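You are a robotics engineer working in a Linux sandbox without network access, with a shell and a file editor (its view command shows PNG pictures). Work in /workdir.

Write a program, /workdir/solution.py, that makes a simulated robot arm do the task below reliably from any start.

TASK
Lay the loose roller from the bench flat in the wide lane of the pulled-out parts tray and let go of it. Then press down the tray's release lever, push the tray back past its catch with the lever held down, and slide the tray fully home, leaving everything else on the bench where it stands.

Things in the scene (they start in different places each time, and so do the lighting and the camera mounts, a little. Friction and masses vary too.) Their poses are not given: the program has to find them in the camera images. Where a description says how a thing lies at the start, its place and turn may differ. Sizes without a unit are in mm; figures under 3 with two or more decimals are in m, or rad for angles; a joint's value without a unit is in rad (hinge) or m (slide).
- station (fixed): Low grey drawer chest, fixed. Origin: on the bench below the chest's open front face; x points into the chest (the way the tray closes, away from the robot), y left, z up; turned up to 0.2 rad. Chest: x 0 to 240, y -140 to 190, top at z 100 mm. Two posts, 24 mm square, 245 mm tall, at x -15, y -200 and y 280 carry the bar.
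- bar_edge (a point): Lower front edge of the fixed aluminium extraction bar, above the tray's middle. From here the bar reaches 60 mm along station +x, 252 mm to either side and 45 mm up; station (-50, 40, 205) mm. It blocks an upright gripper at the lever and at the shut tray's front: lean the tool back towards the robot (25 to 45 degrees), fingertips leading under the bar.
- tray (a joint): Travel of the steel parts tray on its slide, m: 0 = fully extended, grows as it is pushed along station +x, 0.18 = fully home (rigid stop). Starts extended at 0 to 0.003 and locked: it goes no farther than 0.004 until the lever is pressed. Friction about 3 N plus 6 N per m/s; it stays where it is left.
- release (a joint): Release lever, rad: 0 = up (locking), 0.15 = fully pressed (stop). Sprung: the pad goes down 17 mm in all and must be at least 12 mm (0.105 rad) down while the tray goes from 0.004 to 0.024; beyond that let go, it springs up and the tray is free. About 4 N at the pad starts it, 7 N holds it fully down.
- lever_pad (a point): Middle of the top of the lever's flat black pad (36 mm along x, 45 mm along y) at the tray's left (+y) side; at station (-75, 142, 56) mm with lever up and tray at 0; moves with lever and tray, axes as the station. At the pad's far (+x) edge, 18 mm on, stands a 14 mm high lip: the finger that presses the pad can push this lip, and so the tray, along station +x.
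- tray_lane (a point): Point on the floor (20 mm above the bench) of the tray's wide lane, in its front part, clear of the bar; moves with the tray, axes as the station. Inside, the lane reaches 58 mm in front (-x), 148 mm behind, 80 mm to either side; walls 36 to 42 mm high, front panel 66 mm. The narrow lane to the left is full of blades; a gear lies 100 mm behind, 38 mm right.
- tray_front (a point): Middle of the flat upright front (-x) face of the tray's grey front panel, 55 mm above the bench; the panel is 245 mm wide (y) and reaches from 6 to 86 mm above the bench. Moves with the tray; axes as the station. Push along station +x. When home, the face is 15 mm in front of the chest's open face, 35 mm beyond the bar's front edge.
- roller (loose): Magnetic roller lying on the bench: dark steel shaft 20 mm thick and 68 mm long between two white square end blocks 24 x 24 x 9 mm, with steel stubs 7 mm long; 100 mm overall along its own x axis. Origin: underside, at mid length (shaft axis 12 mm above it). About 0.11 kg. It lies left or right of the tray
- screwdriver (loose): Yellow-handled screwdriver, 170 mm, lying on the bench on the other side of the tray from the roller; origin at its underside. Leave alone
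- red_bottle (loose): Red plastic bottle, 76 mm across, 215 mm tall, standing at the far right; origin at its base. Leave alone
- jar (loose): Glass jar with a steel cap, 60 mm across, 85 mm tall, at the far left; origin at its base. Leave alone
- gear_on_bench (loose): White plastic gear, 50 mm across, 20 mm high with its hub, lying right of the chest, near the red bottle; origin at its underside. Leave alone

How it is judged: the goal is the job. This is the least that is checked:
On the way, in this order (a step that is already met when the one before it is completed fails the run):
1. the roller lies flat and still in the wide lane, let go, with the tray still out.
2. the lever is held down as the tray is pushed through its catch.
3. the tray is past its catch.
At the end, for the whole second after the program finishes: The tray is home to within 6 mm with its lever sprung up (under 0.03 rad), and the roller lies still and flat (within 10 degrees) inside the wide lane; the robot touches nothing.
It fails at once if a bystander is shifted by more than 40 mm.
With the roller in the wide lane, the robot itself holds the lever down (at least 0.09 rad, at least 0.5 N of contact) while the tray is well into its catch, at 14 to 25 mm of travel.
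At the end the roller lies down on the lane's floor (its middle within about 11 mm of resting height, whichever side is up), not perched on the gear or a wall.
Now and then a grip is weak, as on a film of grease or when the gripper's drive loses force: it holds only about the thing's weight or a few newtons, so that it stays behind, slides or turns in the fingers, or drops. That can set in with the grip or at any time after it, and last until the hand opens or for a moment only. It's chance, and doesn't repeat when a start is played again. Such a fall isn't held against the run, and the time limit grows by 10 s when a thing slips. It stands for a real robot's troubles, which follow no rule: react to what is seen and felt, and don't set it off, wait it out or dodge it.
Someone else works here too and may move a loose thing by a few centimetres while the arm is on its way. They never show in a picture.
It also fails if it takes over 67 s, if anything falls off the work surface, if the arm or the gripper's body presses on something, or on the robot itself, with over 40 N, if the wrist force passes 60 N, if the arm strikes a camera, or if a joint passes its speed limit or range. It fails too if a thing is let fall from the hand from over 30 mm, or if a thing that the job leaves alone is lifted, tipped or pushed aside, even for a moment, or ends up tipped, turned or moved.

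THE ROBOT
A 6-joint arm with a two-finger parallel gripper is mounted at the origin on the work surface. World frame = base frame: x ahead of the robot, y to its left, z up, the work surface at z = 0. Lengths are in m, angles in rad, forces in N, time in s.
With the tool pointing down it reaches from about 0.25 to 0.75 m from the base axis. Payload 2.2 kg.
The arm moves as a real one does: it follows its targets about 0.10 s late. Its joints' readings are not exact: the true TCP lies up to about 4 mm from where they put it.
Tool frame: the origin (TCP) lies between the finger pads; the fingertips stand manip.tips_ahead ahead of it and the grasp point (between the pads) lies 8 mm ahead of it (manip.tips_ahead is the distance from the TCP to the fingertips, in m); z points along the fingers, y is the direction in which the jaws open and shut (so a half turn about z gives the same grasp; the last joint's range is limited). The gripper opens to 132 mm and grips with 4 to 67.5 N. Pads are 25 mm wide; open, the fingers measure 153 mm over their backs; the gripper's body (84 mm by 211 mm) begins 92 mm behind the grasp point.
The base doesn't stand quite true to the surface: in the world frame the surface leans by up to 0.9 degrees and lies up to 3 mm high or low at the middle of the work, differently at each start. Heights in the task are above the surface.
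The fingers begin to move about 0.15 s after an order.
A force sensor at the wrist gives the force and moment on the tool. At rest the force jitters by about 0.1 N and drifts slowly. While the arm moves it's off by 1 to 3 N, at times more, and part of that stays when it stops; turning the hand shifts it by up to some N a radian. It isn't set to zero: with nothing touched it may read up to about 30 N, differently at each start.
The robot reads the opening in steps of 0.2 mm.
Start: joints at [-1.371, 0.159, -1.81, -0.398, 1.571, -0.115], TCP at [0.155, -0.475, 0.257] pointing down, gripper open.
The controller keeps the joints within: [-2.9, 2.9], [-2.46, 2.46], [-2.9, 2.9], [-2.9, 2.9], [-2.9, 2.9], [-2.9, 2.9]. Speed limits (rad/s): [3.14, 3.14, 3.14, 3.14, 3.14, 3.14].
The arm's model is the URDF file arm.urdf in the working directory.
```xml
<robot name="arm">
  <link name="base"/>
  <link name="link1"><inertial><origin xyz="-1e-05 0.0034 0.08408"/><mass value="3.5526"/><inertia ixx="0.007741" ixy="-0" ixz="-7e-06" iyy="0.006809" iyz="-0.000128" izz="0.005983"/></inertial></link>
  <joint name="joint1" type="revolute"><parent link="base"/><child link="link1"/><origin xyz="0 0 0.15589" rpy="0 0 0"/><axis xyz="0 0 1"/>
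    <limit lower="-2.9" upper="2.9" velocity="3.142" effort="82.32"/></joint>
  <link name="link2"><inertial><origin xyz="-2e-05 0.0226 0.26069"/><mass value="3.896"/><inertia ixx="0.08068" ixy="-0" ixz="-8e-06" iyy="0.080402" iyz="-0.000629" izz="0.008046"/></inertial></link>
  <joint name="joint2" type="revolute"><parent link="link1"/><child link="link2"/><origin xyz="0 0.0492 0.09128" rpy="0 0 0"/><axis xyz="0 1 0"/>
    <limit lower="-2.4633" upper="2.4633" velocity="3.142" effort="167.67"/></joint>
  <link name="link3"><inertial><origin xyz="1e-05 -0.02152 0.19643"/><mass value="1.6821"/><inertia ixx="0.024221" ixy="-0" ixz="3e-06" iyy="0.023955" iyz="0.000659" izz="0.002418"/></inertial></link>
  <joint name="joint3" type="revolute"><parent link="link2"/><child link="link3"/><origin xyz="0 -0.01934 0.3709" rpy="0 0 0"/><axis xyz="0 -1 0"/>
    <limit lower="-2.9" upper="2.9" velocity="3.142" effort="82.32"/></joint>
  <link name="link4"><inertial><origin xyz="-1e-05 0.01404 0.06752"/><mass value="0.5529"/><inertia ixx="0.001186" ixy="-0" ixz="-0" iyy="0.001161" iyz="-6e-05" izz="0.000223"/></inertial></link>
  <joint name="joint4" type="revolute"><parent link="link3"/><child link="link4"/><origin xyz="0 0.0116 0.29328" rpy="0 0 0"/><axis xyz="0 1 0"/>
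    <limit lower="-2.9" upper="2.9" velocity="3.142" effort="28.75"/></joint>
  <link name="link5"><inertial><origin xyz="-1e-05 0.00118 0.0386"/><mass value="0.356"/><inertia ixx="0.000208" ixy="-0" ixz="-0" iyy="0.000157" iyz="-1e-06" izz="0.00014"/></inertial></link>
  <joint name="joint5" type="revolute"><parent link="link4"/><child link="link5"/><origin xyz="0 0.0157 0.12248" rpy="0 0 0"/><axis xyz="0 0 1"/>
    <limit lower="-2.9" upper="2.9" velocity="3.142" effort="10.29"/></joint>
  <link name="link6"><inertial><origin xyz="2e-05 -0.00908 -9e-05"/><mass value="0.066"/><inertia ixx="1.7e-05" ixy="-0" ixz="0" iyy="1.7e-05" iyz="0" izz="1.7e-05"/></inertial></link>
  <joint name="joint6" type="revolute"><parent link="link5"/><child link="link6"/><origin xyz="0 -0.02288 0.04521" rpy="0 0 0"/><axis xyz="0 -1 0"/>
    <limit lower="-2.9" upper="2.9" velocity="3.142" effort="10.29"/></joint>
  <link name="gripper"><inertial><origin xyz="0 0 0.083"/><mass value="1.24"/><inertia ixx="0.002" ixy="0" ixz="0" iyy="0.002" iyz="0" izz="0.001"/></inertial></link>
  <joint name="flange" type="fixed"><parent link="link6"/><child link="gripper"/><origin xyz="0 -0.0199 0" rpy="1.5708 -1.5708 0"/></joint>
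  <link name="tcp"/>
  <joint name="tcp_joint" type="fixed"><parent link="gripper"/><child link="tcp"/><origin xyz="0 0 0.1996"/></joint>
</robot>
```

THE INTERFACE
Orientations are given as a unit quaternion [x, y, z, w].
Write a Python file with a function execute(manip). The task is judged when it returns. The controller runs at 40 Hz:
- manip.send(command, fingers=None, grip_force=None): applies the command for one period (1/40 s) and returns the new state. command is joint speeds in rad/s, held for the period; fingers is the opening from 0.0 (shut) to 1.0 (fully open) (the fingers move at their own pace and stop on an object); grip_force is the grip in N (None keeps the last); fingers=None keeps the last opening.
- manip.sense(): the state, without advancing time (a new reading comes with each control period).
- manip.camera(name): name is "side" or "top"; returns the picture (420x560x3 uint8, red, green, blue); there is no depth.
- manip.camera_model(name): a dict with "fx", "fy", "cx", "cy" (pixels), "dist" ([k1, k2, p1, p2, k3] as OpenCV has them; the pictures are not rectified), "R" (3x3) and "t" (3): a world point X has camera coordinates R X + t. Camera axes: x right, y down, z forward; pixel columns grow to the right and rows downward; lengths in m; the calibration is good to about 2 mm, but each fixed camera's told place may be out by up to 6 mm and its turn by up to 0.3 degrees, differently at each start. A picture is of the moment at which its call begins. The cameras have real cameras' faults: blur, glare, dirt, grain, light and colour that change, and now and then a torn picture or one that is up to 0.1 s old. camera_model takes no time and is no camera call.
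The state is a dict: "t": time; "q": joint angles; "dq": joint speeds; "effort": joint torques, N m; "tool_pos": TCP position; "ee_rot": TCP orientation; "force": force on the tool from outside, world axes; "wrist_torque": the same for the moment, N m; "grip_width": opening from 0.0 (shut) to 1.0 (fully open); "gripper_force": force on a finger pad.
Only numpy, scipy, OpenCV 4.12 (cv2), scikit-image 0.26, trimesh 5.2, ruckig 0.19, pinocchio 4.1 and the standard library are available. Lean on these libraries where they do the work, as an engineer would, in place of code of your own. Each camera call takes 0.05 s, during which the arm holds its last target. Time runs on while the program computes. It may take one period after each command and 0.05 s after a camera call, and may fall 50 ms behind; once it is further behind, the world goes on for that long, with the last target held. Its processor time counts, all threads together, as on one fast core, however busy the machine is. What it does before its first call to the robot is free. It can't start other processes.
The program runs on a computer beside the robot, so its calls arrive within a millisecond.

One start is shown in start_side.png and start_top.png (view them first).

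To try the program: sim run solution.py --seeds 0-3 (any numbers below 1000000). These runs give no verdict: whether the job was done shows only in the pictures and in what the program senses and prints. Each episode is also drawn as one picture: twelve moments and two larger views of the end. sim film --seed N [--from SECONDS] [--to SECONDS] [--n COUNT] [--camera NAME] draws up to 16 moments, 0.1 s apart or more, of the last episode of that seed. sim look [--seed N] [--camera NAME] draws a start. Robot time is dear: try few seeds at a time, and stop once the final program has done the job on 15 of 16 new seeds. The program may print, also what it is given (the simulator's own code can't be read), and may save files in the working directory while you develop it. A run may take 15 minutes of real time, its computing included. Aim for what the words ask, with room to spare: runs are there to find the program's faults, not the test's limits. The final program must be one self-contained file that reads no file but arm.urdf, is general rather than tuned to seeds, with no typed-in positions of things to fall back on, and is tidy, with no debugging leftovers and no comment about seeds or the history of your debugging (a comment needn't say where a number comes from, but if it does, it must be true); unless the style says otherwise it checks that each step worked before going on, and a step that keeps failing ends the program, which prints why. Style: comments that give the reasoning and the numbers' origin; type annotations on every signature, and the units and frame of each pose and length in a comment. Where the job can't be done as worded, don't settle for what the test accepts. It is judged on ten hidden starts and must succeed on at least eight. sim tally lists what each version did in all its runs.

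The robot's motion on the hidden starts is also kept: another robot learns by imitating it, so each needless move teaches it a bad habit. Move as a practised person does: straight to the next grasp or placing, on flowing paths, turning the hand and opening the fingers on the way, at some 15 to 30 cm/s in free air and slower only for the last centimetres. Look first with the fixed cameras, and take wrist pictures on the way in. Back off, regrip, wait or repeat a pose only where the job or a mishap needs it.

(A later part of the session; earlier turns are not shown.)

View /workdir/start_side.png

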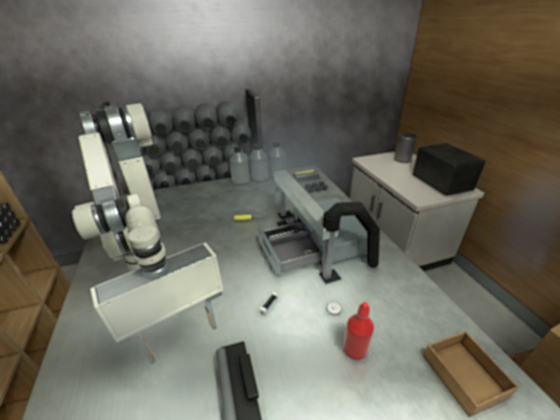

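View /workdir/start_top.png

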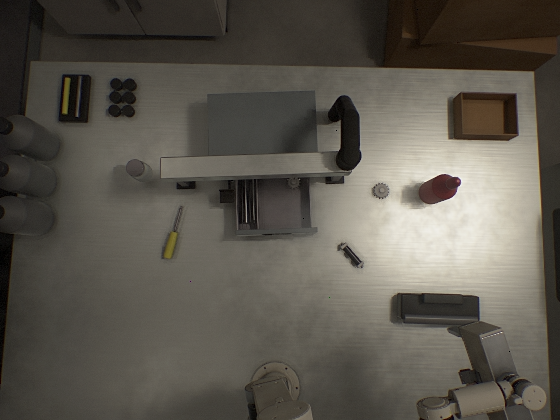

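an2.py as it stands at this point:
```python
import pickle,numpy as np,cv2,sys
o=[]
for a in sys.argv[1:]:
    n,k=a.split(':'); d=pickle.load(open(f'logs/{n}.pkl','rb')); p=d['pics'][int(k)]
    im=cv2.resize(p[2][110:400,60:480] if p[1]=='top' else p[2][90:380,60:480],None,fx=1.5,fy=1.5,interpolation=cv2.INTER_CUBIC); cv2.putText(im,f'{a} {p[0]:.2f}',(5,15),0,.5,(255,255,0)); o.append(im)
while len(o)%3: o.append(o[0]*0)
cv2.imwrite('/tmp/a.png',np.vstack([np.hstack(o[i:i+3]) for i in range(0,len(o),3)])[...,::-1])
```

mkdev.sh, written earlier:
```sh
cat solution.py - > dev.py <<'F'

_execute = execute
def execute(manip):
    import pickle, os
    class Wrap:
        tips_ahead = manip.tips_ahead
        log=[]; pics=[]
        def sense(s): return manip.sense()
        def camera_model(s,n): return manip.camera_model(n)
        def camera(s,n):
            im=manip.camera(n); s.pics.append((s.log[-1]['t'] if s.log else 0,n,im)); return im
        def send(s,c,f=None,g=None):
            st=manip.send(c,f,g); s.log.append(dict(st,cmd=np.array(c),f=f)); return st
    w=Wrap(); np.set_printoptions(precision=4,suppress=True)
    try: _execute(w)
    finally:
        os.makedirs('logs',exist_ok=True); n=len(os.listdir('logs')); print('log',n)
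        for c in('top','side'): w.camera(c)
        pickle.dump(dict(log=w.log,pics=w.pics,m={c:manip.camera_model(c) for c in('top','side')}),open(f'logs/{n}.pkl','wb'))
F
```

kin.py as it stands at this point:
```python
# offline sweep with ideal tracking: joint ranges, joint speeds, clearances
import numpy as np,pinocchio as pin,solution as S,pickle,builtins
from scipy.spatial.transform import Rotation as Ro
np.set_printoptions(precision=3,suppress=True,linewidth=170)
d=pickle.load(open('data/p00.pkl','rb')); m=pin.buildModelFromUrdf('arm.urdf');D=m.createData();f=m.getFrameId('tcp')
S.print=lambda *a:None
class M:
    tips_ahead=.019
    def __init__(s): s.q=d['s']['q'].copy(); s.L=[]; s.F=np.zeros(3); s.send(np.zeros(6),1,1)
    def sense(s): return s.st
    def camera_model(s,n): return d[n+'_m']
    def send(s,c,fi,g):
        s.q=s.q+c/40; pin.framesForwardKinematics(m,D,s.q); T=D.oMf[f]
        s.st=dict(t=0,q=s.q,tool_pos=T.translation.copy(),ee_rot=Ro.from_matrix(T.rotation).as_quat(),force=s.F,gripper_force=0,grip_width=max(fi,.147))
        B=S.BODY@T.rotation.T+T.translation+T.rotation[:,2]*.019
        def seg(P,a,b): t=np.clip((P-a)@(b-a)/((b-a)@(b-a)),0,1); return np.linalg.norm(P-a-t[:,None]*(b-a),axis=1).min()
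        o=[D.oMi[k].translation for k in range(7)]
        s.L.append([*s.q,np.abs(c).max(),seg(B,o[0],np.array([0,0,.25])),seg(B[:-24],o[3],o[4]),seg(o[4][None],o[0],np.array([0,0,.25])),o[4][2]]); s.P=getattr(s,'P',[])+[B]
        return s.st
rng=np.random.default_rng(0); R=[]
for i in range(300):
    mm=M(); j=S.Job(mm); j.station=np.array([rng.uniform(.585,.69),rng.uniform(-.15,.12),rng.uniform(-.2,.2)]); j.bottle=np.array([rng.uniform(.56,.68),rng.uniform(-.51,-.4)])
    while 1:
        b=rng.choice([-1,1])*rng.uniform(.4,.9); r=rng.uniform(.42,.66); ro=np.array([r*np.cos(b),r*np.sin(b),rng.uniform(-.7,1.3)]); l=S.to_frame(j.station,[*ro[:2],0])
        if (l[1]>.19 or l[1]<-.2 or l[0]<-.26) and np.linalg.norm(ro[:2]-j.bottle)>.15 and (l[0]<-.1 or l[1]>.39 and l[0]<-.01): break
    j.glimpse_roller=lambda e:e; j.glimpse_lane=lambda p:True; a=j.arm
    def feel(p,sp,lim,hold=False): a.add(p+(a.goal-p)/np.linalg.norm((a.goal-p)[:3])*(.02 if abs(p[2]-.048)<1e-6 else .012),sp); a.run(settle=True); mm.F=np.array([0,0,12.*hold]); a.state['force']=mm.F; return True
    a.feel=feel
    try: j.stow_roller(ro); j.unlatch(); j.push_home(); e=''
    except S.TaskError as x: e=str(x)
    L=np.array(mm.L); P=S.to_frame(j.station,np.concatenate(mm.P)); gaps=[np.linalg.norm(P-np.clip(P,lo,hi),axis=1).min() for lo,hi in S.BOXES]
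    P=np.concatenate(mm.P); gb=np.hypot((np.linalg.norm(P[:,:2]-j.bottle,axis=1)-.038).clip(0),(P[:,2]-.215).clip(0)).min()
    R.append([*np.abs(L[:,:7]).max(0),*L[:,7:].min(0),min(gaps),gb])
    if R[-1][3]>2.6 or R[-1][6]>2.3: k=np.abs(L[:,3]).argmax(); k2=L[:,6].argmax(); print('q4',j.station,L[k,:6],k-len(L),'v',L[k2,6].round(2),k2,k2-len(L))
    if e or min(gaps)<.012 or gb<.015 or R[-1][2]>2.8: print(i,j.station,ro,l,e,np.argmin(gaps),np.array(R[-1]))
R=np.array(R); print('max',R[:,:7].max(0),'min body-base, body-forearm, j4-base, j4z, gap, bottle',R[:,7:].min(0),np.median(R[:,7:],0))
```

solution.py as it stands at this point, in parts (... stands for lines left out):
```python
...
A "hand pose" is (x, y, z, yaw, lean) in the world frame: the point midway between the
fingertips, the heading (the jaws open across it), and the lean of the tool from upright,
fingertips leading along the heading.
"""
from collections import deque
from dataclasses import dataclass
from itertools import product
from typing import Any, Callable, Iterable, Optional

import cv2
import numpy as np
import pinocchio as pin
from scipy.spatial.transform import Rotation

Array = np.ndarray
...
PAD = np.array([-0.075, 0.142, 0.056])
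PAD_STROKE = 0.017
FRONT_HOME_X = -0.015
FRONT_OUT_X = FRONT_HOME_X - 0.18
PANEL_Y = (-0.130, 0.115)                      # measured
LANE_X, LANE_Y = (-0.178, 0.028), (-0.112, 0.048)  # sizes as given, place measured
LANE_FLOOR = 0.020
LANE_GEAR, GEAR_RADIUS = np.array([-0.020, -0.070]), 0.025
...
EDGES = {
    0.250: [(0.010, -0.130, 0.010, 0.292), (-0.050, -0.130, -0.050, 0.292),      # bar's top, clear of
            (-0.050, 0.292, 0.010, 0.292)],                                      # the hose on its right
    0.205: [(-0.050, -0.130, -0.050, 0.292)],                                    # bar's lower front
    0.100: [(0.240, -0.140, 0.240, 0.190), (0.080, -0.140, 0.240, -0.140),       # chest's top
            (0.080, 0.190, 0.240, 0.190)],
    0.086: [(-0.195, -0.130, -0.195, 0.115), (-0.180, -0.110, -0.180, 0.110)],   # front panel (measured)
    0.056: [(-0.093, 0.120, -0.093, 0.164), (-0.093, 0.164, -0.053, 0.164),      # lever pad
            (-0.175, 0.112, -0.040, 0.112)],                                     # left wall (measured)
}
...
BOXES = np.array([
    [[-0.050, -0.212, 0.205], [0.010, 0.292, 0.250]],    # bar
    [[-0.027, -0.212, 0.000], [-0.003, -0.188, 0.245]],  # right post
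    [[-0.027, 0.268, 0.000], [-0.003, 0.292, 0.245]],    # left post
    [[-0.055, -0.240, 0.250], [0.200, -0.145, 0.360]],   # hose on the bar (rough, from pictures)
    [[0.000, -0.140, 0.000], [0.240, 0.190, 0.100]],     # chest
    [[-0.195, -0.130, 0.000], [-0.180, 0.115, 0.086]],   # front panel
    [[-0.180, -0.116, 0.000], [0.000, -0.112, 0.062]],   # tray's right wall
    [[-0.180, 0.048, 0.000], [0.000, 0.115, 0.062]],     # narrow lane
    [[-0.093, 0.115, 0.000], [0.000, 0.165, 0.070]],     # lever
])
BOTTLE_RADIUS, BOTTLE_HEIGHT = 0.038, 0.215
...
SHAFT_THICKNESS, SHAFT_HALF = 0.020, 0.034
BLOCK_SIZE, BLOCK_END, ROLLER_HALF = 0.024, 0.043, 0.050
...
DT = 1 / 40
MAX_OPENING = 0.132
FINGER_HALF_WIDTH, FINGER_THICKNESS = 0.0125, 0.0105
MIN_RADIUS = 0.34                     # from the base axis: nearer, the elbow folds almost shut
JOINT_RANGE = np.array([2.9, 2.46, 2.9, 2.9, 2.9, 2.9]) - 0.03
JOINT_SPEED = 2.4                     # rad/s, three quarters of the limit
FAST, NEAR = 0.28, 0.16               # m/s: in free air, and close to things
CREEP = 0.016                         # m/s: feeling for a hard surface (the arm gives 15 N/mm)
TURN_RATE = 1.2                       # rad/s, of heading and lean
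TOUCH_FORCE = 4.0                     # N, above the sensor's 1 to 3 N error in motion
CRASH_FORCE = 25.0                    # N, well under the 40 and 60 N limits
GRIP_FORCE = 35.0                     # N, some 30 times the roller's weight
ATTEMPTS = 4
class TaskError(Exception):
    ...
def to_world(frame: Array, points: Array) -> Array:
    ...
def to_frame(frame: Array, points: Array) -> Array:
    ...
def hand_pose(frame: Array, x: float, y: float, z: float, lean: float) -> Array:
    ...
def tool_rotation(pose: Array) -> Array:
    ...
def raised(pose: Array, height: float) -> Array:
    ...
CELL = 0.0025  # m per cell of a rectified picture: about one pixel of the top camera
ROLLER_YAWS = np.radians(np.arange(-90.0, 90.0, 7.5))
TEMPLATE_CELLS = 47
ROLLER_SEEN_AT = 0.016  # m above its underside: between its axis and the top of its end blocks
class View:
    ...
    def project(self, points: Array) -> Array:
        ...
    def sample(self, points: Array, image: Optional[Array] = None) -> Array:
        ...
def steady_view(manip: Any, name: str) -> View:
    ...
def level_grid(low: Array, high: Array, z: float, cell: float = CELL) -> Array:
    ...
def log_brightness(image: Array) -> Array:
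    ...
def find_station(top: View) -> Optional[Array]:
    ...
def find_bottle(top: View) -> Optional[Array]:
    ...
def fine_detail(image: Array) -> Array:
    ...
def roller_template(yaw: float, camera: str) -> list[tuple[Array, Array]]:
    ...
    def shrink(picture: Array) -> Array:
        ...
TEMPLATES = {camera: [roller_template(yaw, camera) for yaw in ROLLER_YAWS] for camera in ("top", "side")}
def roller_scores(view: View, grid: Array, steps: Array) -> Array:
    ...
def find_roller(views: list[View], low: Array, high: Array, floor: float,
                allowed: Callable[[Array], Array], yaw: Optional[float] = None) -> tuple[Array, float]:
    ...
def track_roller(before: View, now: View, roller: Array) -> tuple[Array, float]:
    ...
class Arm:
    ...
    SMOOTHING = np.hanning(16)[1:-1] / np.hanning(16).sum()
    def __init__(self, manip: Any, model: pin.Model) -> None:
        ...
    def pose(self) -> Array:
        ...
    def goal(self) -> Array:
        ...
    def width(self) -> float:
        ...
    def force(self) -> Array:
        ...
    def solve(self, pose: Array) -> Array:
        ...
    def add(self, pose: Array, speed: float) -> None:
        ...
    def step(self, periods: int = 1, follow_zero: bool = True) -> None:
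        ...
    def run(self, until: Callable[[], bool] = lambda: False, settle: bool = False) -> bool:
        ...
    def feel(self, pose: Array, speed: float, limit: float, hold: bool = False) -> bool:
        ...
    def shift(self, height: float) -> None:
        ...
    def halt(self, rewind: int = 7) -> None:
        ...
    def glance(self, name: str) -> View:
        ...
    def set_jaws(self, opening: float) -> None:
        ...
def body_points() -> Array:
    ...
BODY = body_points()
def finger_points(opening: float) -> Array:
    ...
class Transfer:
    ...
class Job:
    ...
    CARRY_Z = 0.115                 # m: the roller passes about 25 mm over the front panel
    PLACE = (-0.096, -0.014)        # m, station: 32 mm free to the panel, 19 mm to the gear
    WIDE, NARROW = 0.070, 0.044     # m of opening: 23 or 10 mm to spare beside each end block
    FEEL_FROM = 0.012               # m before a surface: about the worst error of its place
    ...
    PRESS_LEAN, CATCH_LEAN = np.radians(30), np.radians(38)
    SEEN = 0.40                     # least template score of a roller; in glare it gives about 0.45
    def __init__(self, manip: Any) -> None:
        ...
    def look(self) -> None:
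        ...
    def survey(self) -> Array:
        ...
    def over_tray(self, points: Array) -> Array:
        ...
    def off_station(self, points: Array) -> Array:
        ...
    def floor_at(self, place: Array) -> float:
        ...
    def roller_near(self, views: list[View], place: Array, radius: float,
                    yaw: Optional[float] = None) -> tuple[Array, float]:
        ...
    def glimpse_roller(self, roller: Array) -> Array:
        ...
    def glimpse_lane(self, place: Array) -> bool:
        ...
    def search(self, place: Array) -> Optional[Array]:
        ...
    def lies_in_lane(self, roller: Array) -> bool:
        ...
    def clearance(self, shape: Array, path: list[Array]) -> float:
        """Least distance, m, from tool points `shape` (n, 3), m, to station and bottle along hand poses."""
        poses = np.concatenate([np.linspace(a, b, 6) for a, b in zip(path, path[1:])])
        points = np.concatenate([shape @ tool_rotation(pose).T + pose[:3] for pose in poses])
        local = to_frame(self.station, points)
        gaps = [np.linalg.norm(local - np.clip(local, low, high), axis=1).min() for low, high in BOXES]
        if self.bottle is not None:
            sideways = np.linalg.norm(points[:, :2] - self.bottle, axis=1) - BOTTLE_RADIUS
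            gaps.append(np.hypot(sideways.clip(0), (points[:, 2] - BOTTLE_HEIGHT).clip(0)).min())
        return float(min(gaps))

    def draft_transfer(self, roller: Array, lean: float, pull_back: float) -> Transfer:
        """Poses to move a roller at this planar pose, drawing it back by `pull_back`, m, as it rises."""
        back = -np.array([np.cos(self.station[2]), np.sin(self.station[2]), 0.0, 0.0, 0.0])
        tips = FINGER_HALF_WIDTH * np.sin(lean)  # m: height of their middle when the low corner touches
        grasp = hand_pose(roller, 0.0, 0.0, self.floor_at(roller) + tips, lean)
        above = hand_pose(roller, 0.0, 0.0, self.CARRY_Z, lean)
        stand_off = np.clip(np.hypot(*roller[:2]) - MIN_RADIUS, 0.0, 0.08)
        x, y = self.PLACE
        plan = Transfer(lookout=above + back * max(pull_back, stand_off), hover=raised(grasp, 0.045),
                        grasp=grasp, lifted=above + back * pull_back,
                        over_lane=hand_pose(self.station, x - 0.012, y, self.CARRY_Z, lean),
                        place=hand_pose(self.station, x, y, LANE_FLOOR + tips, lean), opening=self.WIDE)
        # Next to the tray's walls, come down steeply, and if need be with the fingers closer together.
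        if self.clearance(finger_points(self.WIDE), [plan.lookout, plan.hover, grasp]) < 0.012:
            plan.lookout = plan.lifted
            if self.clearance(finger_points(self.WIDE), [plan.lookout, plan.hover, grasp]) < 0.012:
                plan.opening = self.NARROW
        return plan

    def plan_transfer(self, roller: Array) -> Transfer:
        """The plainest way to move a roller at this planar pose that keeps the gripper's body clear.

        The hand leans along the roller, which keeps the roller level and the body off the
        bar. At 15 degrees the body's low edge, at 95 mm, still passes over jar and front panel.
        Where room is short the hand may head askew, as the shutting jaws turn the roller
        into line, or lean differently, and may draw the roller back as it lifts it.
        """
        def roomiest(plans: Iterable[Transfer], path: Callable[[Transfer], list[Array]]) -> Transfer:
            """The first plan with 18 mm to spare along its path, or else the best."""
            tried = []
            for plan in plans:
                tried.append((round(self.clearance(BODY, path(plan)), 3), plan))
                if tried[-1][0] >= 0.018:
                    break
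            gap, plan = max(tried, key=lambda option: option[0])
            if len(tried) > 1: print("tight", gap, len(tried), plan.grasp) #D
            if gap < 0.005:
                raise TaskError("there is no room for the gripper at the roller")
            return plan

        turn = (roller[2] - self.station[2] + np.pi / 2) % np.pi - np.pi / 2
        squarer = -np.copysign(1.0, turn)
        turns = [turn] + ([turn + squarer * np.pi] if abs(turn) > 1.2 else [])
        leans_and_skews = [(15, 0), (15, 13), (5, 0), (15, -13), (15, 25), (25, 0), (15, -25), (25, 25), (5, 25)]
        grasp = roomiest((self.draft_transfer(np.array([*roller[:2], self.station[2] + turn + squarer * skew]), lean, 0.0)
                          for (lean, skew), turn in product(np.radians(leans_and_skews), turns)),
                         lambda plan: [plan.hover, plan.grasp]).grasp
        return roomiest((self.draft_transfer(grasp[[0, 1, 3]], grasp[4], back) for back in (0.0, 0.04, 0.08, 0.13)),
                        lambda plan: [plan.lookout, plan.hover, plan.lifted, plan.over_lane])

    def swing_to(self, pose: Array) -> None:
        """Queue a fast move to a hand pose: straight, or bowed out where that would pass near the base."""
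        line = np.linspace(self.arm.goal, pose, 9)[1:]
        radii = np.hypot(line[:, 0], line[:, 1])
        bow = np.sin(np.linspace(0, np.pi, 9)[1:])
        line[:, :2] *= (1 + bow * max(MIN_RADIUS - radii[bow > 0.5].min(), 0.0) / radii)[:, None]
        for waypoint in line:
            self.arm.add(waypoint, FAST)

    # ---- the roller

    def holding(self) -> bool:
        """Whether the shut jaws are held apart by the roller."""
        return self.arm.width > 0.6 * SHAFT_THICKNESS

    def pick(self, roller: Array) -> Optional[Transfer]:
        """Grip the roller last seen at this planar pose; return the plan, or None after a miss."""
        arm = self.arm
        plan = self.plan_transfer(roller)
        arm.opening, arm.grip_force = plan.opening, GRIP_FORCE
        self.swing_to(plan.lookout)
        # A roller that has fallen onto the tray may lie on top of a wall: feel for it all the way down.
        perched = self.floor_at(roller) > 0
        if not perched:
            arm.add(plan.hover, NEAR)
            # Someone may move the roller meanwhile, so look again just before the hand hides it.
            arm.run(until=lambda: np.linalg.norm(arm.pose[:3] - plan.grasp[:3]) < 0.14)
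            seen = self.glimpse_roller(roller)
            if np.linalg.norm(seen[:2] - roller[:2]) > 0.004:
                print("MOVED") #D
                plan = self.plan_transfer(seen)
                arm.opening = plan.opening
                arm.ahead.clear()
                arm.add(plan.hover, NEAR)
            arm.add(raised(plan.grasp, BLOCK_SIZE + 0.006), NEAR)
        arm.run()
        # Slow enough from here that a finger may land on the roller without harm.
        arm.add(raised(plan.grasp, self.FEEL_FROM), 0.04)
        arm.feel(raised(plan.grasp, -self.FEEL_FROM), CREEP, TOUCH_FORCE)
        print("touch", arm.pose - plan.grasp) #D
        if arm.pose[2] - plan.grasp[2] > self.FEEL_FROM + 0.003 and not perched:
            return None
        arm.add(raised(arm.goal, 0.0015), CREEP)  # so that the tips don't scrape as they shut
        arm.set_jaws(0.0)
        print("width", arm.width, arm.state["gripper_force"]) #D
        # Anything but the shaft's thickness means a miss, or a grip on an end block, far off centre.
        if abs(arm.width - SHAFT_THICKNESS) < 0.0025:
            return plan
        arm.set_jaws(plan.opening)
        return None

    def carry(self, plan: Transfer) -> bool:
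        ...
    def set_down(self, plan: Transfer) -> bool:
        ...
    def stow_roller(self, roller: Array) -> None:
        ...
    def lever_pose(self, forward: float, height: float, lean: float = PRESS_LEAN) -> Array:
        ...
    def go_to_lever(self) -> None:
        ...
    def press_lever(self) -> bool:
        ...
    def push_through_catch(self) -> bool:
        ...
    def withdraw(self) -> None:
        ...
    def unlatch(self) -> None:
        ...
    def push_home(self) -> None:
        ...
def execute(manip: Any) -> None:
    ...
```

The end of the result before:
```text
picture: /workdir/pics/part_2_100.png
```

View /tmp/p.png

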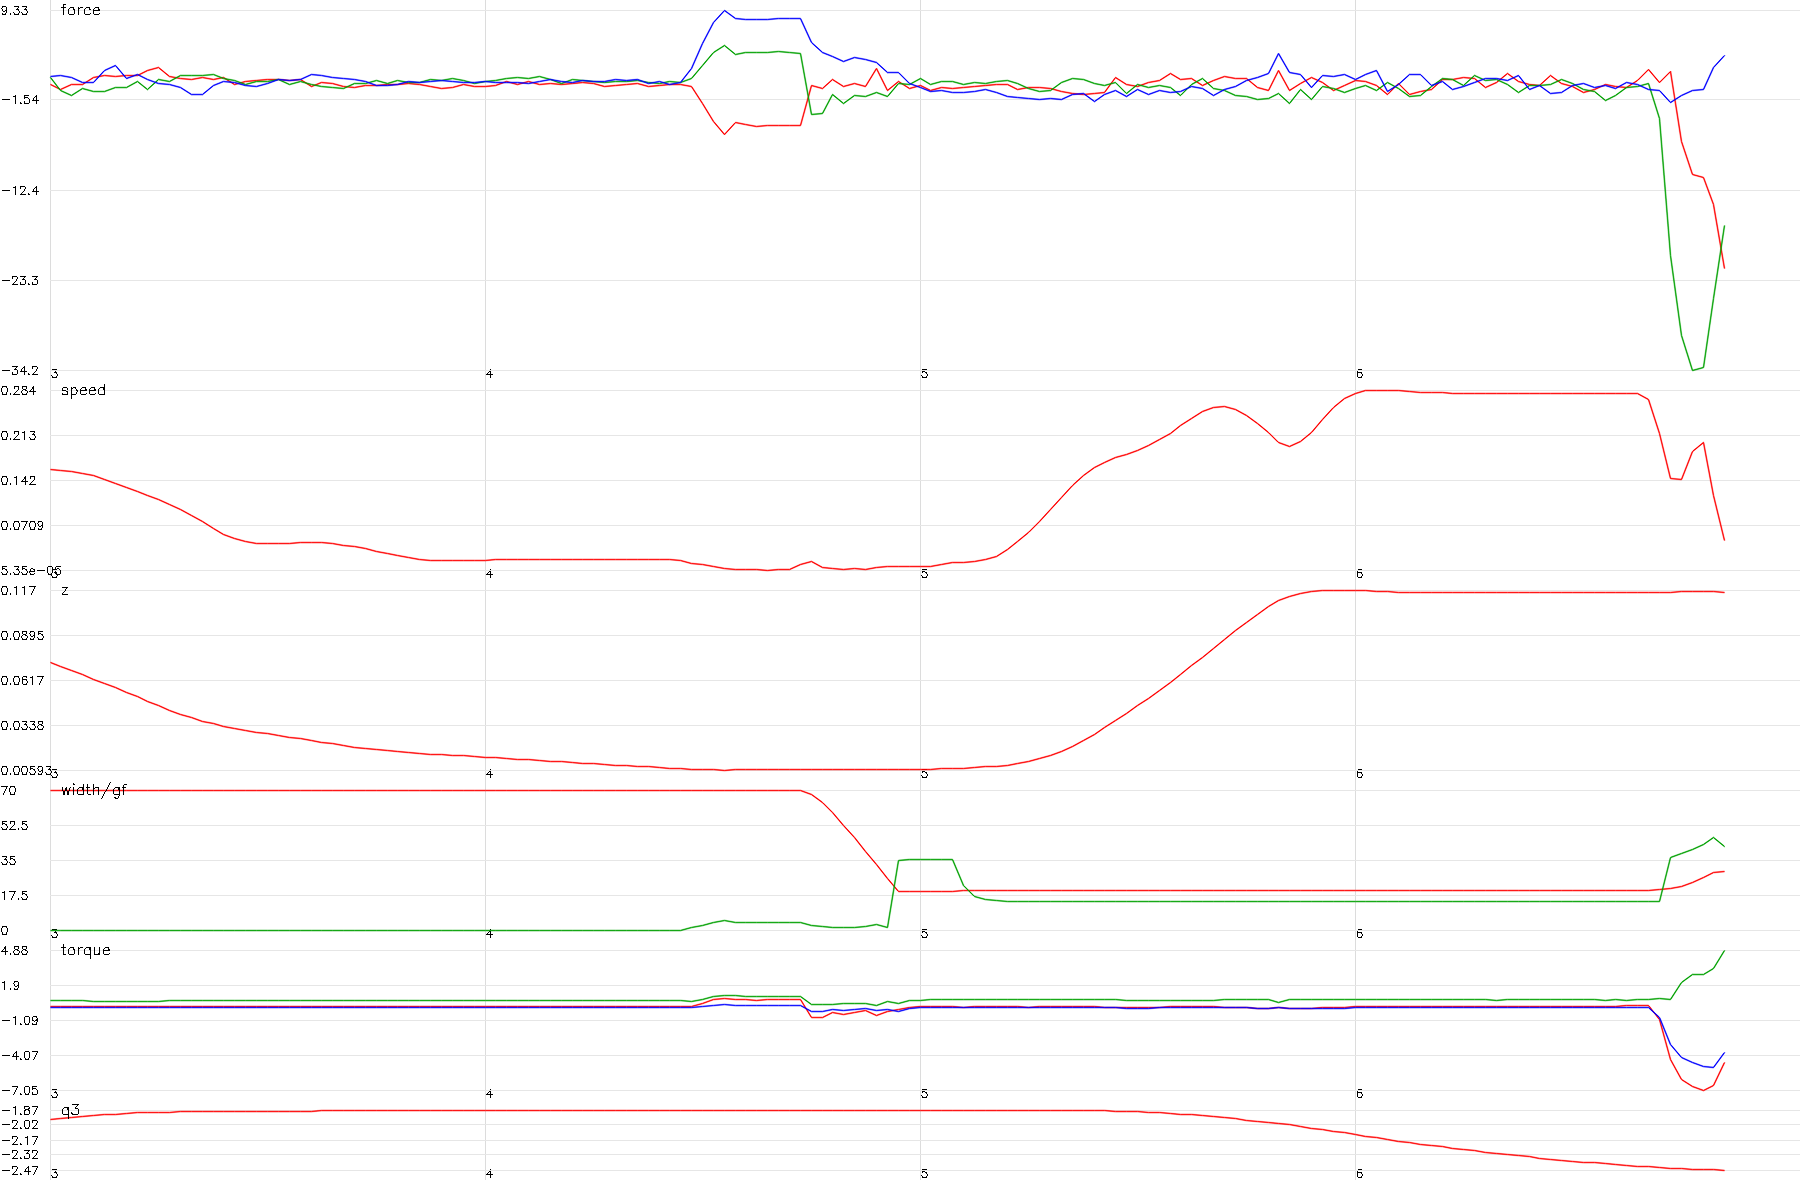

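```bash
cd /workdir; python3 - <<'E'
s=open('solution.py').read()
def rep(a,b):
    global s
    assert s.count(a)==1,a
    s=s.replace(a,b)
rep("np.linspace(a, b, 6) for a, b in zip(path, path[1:])])","np.linspace(a, b, 3 + int(np.linalg.norm((b - a)[:3]) / 0.025))\n                                for a, b in zip(path, path[1:])])")
rep('''drawing it back by `pull_back`, m, as it rises."""
''','''drawing it back by an extra `pull_back`, m, as it rises."""
        x, y = self.PLACE
        crossing_x = x - 0.012  # m, station: carried no deeper, the roller's end misses the posts by 30 mm
        pull_back += max(to_frame(self.station, [roller[0], roller[1], 0.0])[0] - crossing_x, 0.0)
''')
rep("""        x, y = self.PLACE
        plan = Transfer""","        plan = Transfer")
rep("hand_pose(self.station, x - 0.012, y,","hand_pose(self.station, crossing_x, y,")
rep("(0.0, 0.04, 0.08, 0.13)","(0.0, 0.03, 0.06, 0.10)")
rep("arm.add(raised(arm.goal, 0.0015), CREEP)","arm.add(raised(arm.goal, 0.003), NEAR)")
open('solution.py','w').write(s)
s=open('kin.py').read()
s=s.replace("s.P=getattr(s,'P',[])+[B]","s.P=getattr(s,'P',[])+[B]; tip=T.translation+T.rotation[:,2]*.019; h=T.rotation[:,0]*[1,1,0]; h/=np.linalg.norm(h); s.H=getattr(s,'H',[])+([tip+np.outer(np.linspace(-.05,.05,7),h)+[0,0,.008]] if fi==0 and not getattr(s,'done',0) and tip[2]>.012 else [])")
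s=s.replace("j.glimpse_roller=","sd=j.set_down; j.set_down=lambda p:(setattr(mm,'done',1),sd(p))[1]; j.glimpse_roller=")
s=s.replace("min(gaps),gb])","min(gaps),gb,gr])").replace("    R.append(","    H=S.to_frame(j.station,np.concatenate(mm.H)) if mm.H else np.ones((1,3)); grs=[np.linalg.norm(H-np.clip(H,lo,hi),axis=1).min()-.012 for lo,hi in S.BOXES]; gr=min(grs)\n    if gr<.013: print('roller',l,ro[2]-j.station[2],np.argmin(grs),gr)\n    R.append(")
s=s.replace("(l[0]<-.1 or l[1]>.39 and l[0]<-.01)","(l[0]<-.1 or (l[1]>.39 or l[1]<-.31) and l[0]<.04)").replace("rng.uniform(.42,.66)","rng.uniform(.42,.68)")
open('kin.py','w').write(s)
E
OMP_NUM_THREADS=1 python3 kin.py | tail -22; python3 an2.py 02205:7 02205:-2 02205:-1 86636:7 47488:-2 46924:-2
```

View /tmp/a.png

```text
83 [ 0.602 -0.055 -0.195] [ 0.553 -0.369  0.004] [ 0.013 -0.318  0.   ]  3 [1.371 1.061 2.682 2.473 1.824 1.309 1.304 0.288 0.091 0.174 0.141 0.009 0.028 0.015]
141 [ 0.588  0.117 -0.102] [0.506 0.342 1.174] [-0.105  0.215  0.   ] there is no room for the gripper at the roller 3 [1.371 0.159 1.811 0.397 1.571 0.115 0.    0.467 0.144 0.415 0.499 0.392 0.29  1.418]
roller [-0.264 -0.146  0.   ] 0.48257007520684325 5 0.012983957331818046
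220 [ 0.644 -0.027  0.198] [0.545 0.357 1.044] [-0.022  0.396  0.   ] there is no room for the gripper at the roller 5 [1.371 0.159 1.811 0.397 1.571 0.115 0.    0.467 0.144 0.415 0.499 0.406 0.304 1.418]
249 [ 0.68  -0.074  0.112] [ 0.573 -0.305  1.167] [-0.133 -0.218  0.   ]  3 [1.371 1.039 2.439 2.168 1.833 2.156 1.691 0.36  0.089 0.243 0.145 0.01  0.021 0.015]
max [1.377 1.083 2.786 2.57  1.992 2.537 1.972] min body-base, body-forearm, j4-base, j4z, gap, bottle [0.2   0.085 0.145 0.14  0.009 0.018 0.013] [0.273 0.093 0.198 0.142 0.024 0.195 0.015]
```

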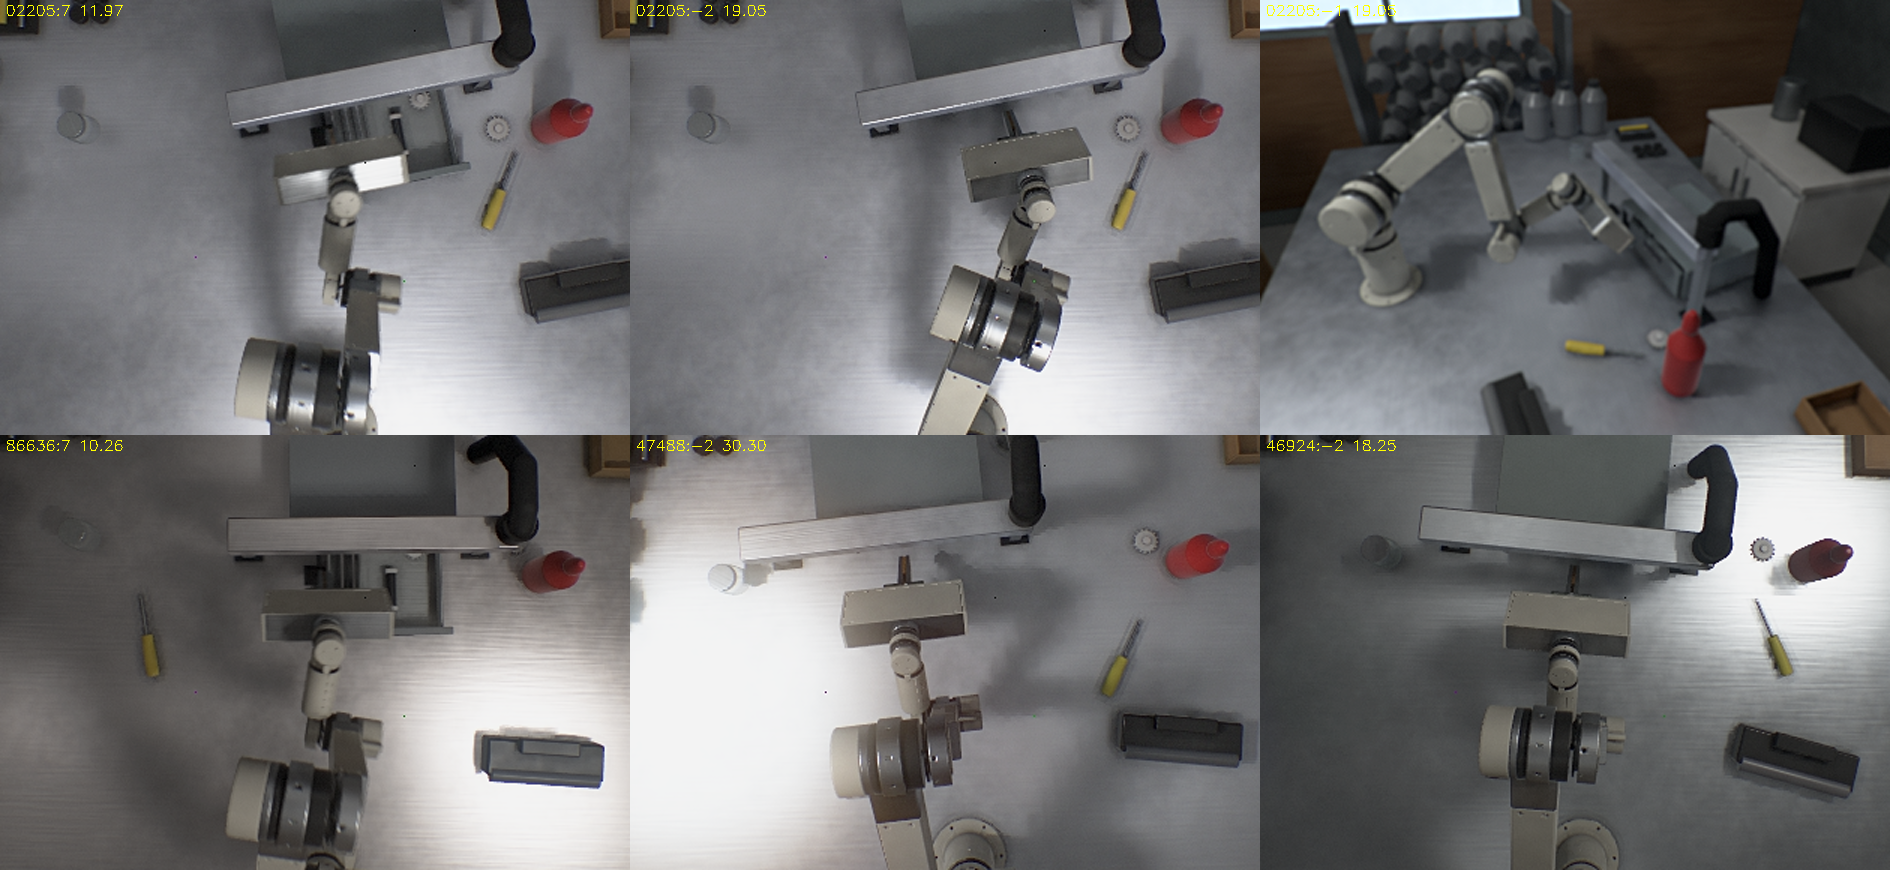

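```bash
cd /workdir; python3 - <<'E'
s=open('solution.py').read()
def between(a,b,new):
    global s
    i=s.index(a); j=s.index(b,i); s=s[:i]+new+s[j:]
between("        def roomiest(","    def swing_to(",'''        turn = (roller[2] - self.station[2] + np.pi / 2) % np.pi - np.pi / 2
        squarer = -np.copysign(1.0, turn)
        turns = [turn] + ([turn + squarer * np.pi] if abs(turn) > 1.2 else [])
        leans_and_skews = [(15, 0), (15, 13), (5, 0), (15, -13), (15, 25), (25, 0), (15, -25), (25, 25), (5, 25)]
        best, best_gap = None, 0.004  # m: less room than this is not worth trying
        for (lean, skew), turn in product(np.radians(leans_and_skews), turns):
            frame = np.array([roller[0], roller[1], self.station[2] + turn + squarer * skew])
            for pull_back in (0.0, 0.03, 0.06, 0.10):
                plan = self.draft_transfer(frame, lean, pull_back)
                gap = self.clearance(BODY, [plan.hover, plan.grasp])
                if gap < best_gap + 0.001:
                    break  # no way of leaving can make this grasp the better one
                gap = min(gap, self.clearance(BODY, [plan.lookout, plan.hover, plan.lifted, plan.over_lane]))
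                if gap > 0.018:  # m: the cameras' and the arm's errors added up
                    return plan
                if gap > best_gap + 0.001:
                    best, best_gap = plan, gap
        print("tight", best_gap) #D
        if best is None:
            raise TaskError("there is no room for the gripper at the roller")
        return best

''')
s=s.replace("Callable, Iterable, Optional","Callable, Optional")
open('solution.py','w').write(s)
E
OMP_NUM_THREADS=1 python3 kin.py | tail -8; sh mkdev.sh
cat > mkdrop.sh <<'E'
sh mkdev.sh; python3 - $1 <<'F'
import sys
s=open('dev.py').read()
s=s.replace("_execute = execute","""_execute = execute
_carry=Job.carry; DROP={'job':None,'n':0}
def carry(self,plan):
    DROP['job']=self; return _carry(self,plan)
Job.carry=carry""").replace("            st=manip.send(c,f,g);","""            j=DROP['job']
            if j is not None and DROP['n']<8:
                y=to_frame(j.station,j.arm.pose[:3])
                if DROP['n'] or (abs(y[1])<%s and y[2]>.09):
                    if not DROP['n']: print('DROP at',y)
                    DROP['n']+=1; f=.3
            st=manip.send(c,f,g);"""%sys.argv[1])
open('drop.py','w').write(s)
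F
E
sh mkdrop.sh 0.33; sim run drop.py --seeds 106,101 | grep -v -e printed;  sh mkdrop.sh 0.17; sim run drop.py --seeds 107,103 | grep -v -e printed
```

```text
83 [ 0.602 -0.055 -0.195] [ 0.553 -0.369  0.004] [ 0.013 -0.318  0.   ] there is no room for the gripper at the roller 3 [1.371 0.159 1.811 0.397 1.571 0.115 0.    0.467 0.144 0.415 0.499 0.287 0.386 1.418]
141 [ 0.588  0.117 -0.102] [0.506 0.342 1.174] [-0.105  0.215  0.   ] there is no room for the gripper at the roller 3 [1.371 0.159 1.811 0.397 1.571 0.115 0.    0.467 0.144 0.415 0.499 0.392 0.29  1.418]
roller [-0.264 -0.146  0.   ] 0.48257007520684325 5 0.012983957331818046
220 [ 0.644 -0.027  0.198] [0.545 0.357 1.044] [-0.022  0.396  0.   ] there is no room for the gripper at the roller 5 [1.371 0.159 1.811 0.397 1.571 0.115 0.    0.467 0.144 0.415 0.499 0.406 0.304 1.418]
249 [ 0.68  -0.074  0.112] [ 0.573 -0.305  1.167] [-0.133 -0.218  0.   ]  3 [1.371 1.039 2.439 2.168 1.833 2.156 1.691 0.36  0.089 0.243 0.145 0.01  0.021 0.015]
max [1.377 1.083 2.786 2.57  1.992 2.537 1.972] min body-base, body-forearm, j4-base, j4z, gap, bottle [0.2   0.085 0.145 0.14  0.01  0.02  0.013] [0.273 0.093 0.199 0.142 0.024 0.196 0.015]
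seed 106: ran (26.67 s, 1.2 s of it while the program computed)
  peaks (forces smoothed over 0.04 s; joint_speed as a share of its limit): {'wrist_N': 22.54, 'joint_speed': 0.31}
    survey [ 0.6915 -0.0231 -0.014 ] [ 0.6227 -0.4406] [0.475  0.3925 0.7851] 0.6227472424507141
    track 4.85 (array([0.475 , 0.3925, 0.7851]), 0.723922610282898)
    track 4.95 (array([0.475 , 0.3925, 0.7851]), 0.9876315593719482)
    touch [0.0009 0.0005 0.0033 0.0001 0.0035]
    width 0.01938313689936537 34.98615503311157
    DROP at [-0.1994  0.3281  0.1163]
    The roller isn't where it should be; looking for it.
    near 9.72 2 (array([0.5147, 0.2269, 0.5214]), 0.670655369758606)
    track 11.05 (array([0.5147, 0.2269, 0.5214]), 0.9824972748756409)
    touch [0.0011 0.0003 0.0022 0.0007 0.0042]
    width 0.01938313689936537 34.883794929482974
    place True [ 0.0014 -0.0004  0.0018  0.0001  0.0044] 0.01938313689936537
    near 18.12 1 (array([ 0.5978, -0.0382, -0.0228]), 0.7756276726722717)
    lever True 0.018083468536398015
    home True -0.002528582815832899
    The roller is in the lane and the tray is home.
    log 36623
seed 101: ran (25.37 s, 1.74 s of it while the program computed)
  peaks (forces smoothed over 0.04 s; joint_speed as a share of its limit): {'wrist_N': 22.19, 'joint_speed': 0.41}
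    survey [ 0.6297 -0.121   0.042 ] [ 0.5671 -0.4525] [ 0.4275 -0.4075  0.1272] 0.6610783934593201
    track 3.38 (array([ 0.4275, -0.4075,  0.1272]), 0.8682599067687988)
    touch [ 0.0007 -0.0009 -0.0002  0.0002  0.0019]
    width 0.01938313689936537 34.934194795079776
    DROP at [-0.2137 -0.2745  0.096 ]
    The roller isn't where it should be; looking for it.
    near 8.01 2 (array([ 0.4548, -0.3972,  0.3778]), 0.7071560025215149)
    track 9.49 (array([ 0.4548, -0.3972,  0.3778]), 0.9167026877403259)
    touch [ 0.0009 -0.0011  0.0003  0.0011  0.0012]
    width 0.01938313689936537 34.99618649482727
    place True [ 0.0014 -0.0006  0.0011  0.0006  0.0045] 0.01938313689936537
    near 16.72 1 (array([ 0.5344, -0.139 ,  0.0545]), 0.5354162454605103)
    lever True 0.02090319693643078
    home True -0.002981244730890481
    The roller is in the lane and the tray is home.
    log 57241
seed 101 drawn, picture: /workdir/pics/film_70_101.png
seed 106 drawn, picture: /workdir/pics/film_70_106.png
2 run
seed 107: ran (26.83 s, 2.08 s of it while the program computed)
  peaks (forces smoothed over 0.04 s; joint_speed as a share of its limit): {'wrist_N': 41.56, 'joint_speed': 0.39}
    survey [ 0.6693 -0.0287  0.084 ] [ 0.6386 -0.4486] [ 0.46    0.265  -0.6235] 0.587037980556488
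    track 4.5 (array([ 0.46  ,  0.265 , -0.6235]), 0.9293426275253296)
    touch [ 0.0009  0.0005 -0.0006 -0.0006  0.0016]
    width 0.01938313689936537 35.00019907951355
    DROP at [-0.1466  0.1648  0.1197]
    The roller isn't where it should be; looking for it.
    near 9.9 2 (array([0.5362, 0.058 , 0.0463]), 0.5131435394287109)
    touch [0.0026 0.0004 0.0182 0.0007 0.0108]
    width 0.0404815956482321 30.022483910086066
    The roller isn't where it should be; looking for it.
    near 15.22 2 (array([0.5354, 0.0532, 0.1002]), 0.5293405055999756)
    touch [0.0025 0.0002 0.0415 0.0004 0.0096]
    width 0.00171532184950136 0.0
    The roller isn't where it should be; looking for it.
    near 20.04 2 (array([0.5376, 0.0535, 0.0592]), 0.516697883605957)
    touch [0.0024 0.     0.0415 0.0003 0.0094]
    width 0.00171532184950136 0.0
    The roller isn't where it should be; looking for it.
    near 24.88 2 (array([0.5373, 0.0563, 0.0419]), 0.5304237008094788)
    Stopped: the roller is not in the lane after 4 attempts.
    log 37394
seed 103: ran (18.82 s, 1.6 s of it while the program computed)
  peaks (forces smoothed over 0.04 s; joint_speed as a share of its limit): {'wrist_N': 24.05, 'joint_speed': 0.34}; upsets: ['roller was moved 18 mm at 2.7 s']
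    survey [0.6543 0.0886 0.154 ] [ 0.5998 -0.4781] [ 0.455  -0.2075  0.2106] 0.7250182032585144
    track 3.28 (array([ 0.455 , -0.225 ,  0.2106]), 0.9224121570587158)
    MOVED
    touch [ 0.0009 -0.0007 -0.0026  0.0002  0.0024]
    width 0.01938313689936537 34.99969303607941
    DROP at [-0.1838 -0.1645  0.1203]
    The roller isn't where it should be; looking for it.
    near 8.73 2 (array([0.5437, 0.0021, 0.1213]), 0.6794434189796448)
    lever True 0.019827400542785638
    home True -0.0008560399263111487
    The roller is in the lane and the tray is home.
    log 71118
seed 103 drawn, picture: /workdir/pics/film_72_103.png
seed 107 drawn, picture: /workdir/pics/film_72_107.png
2 run
```

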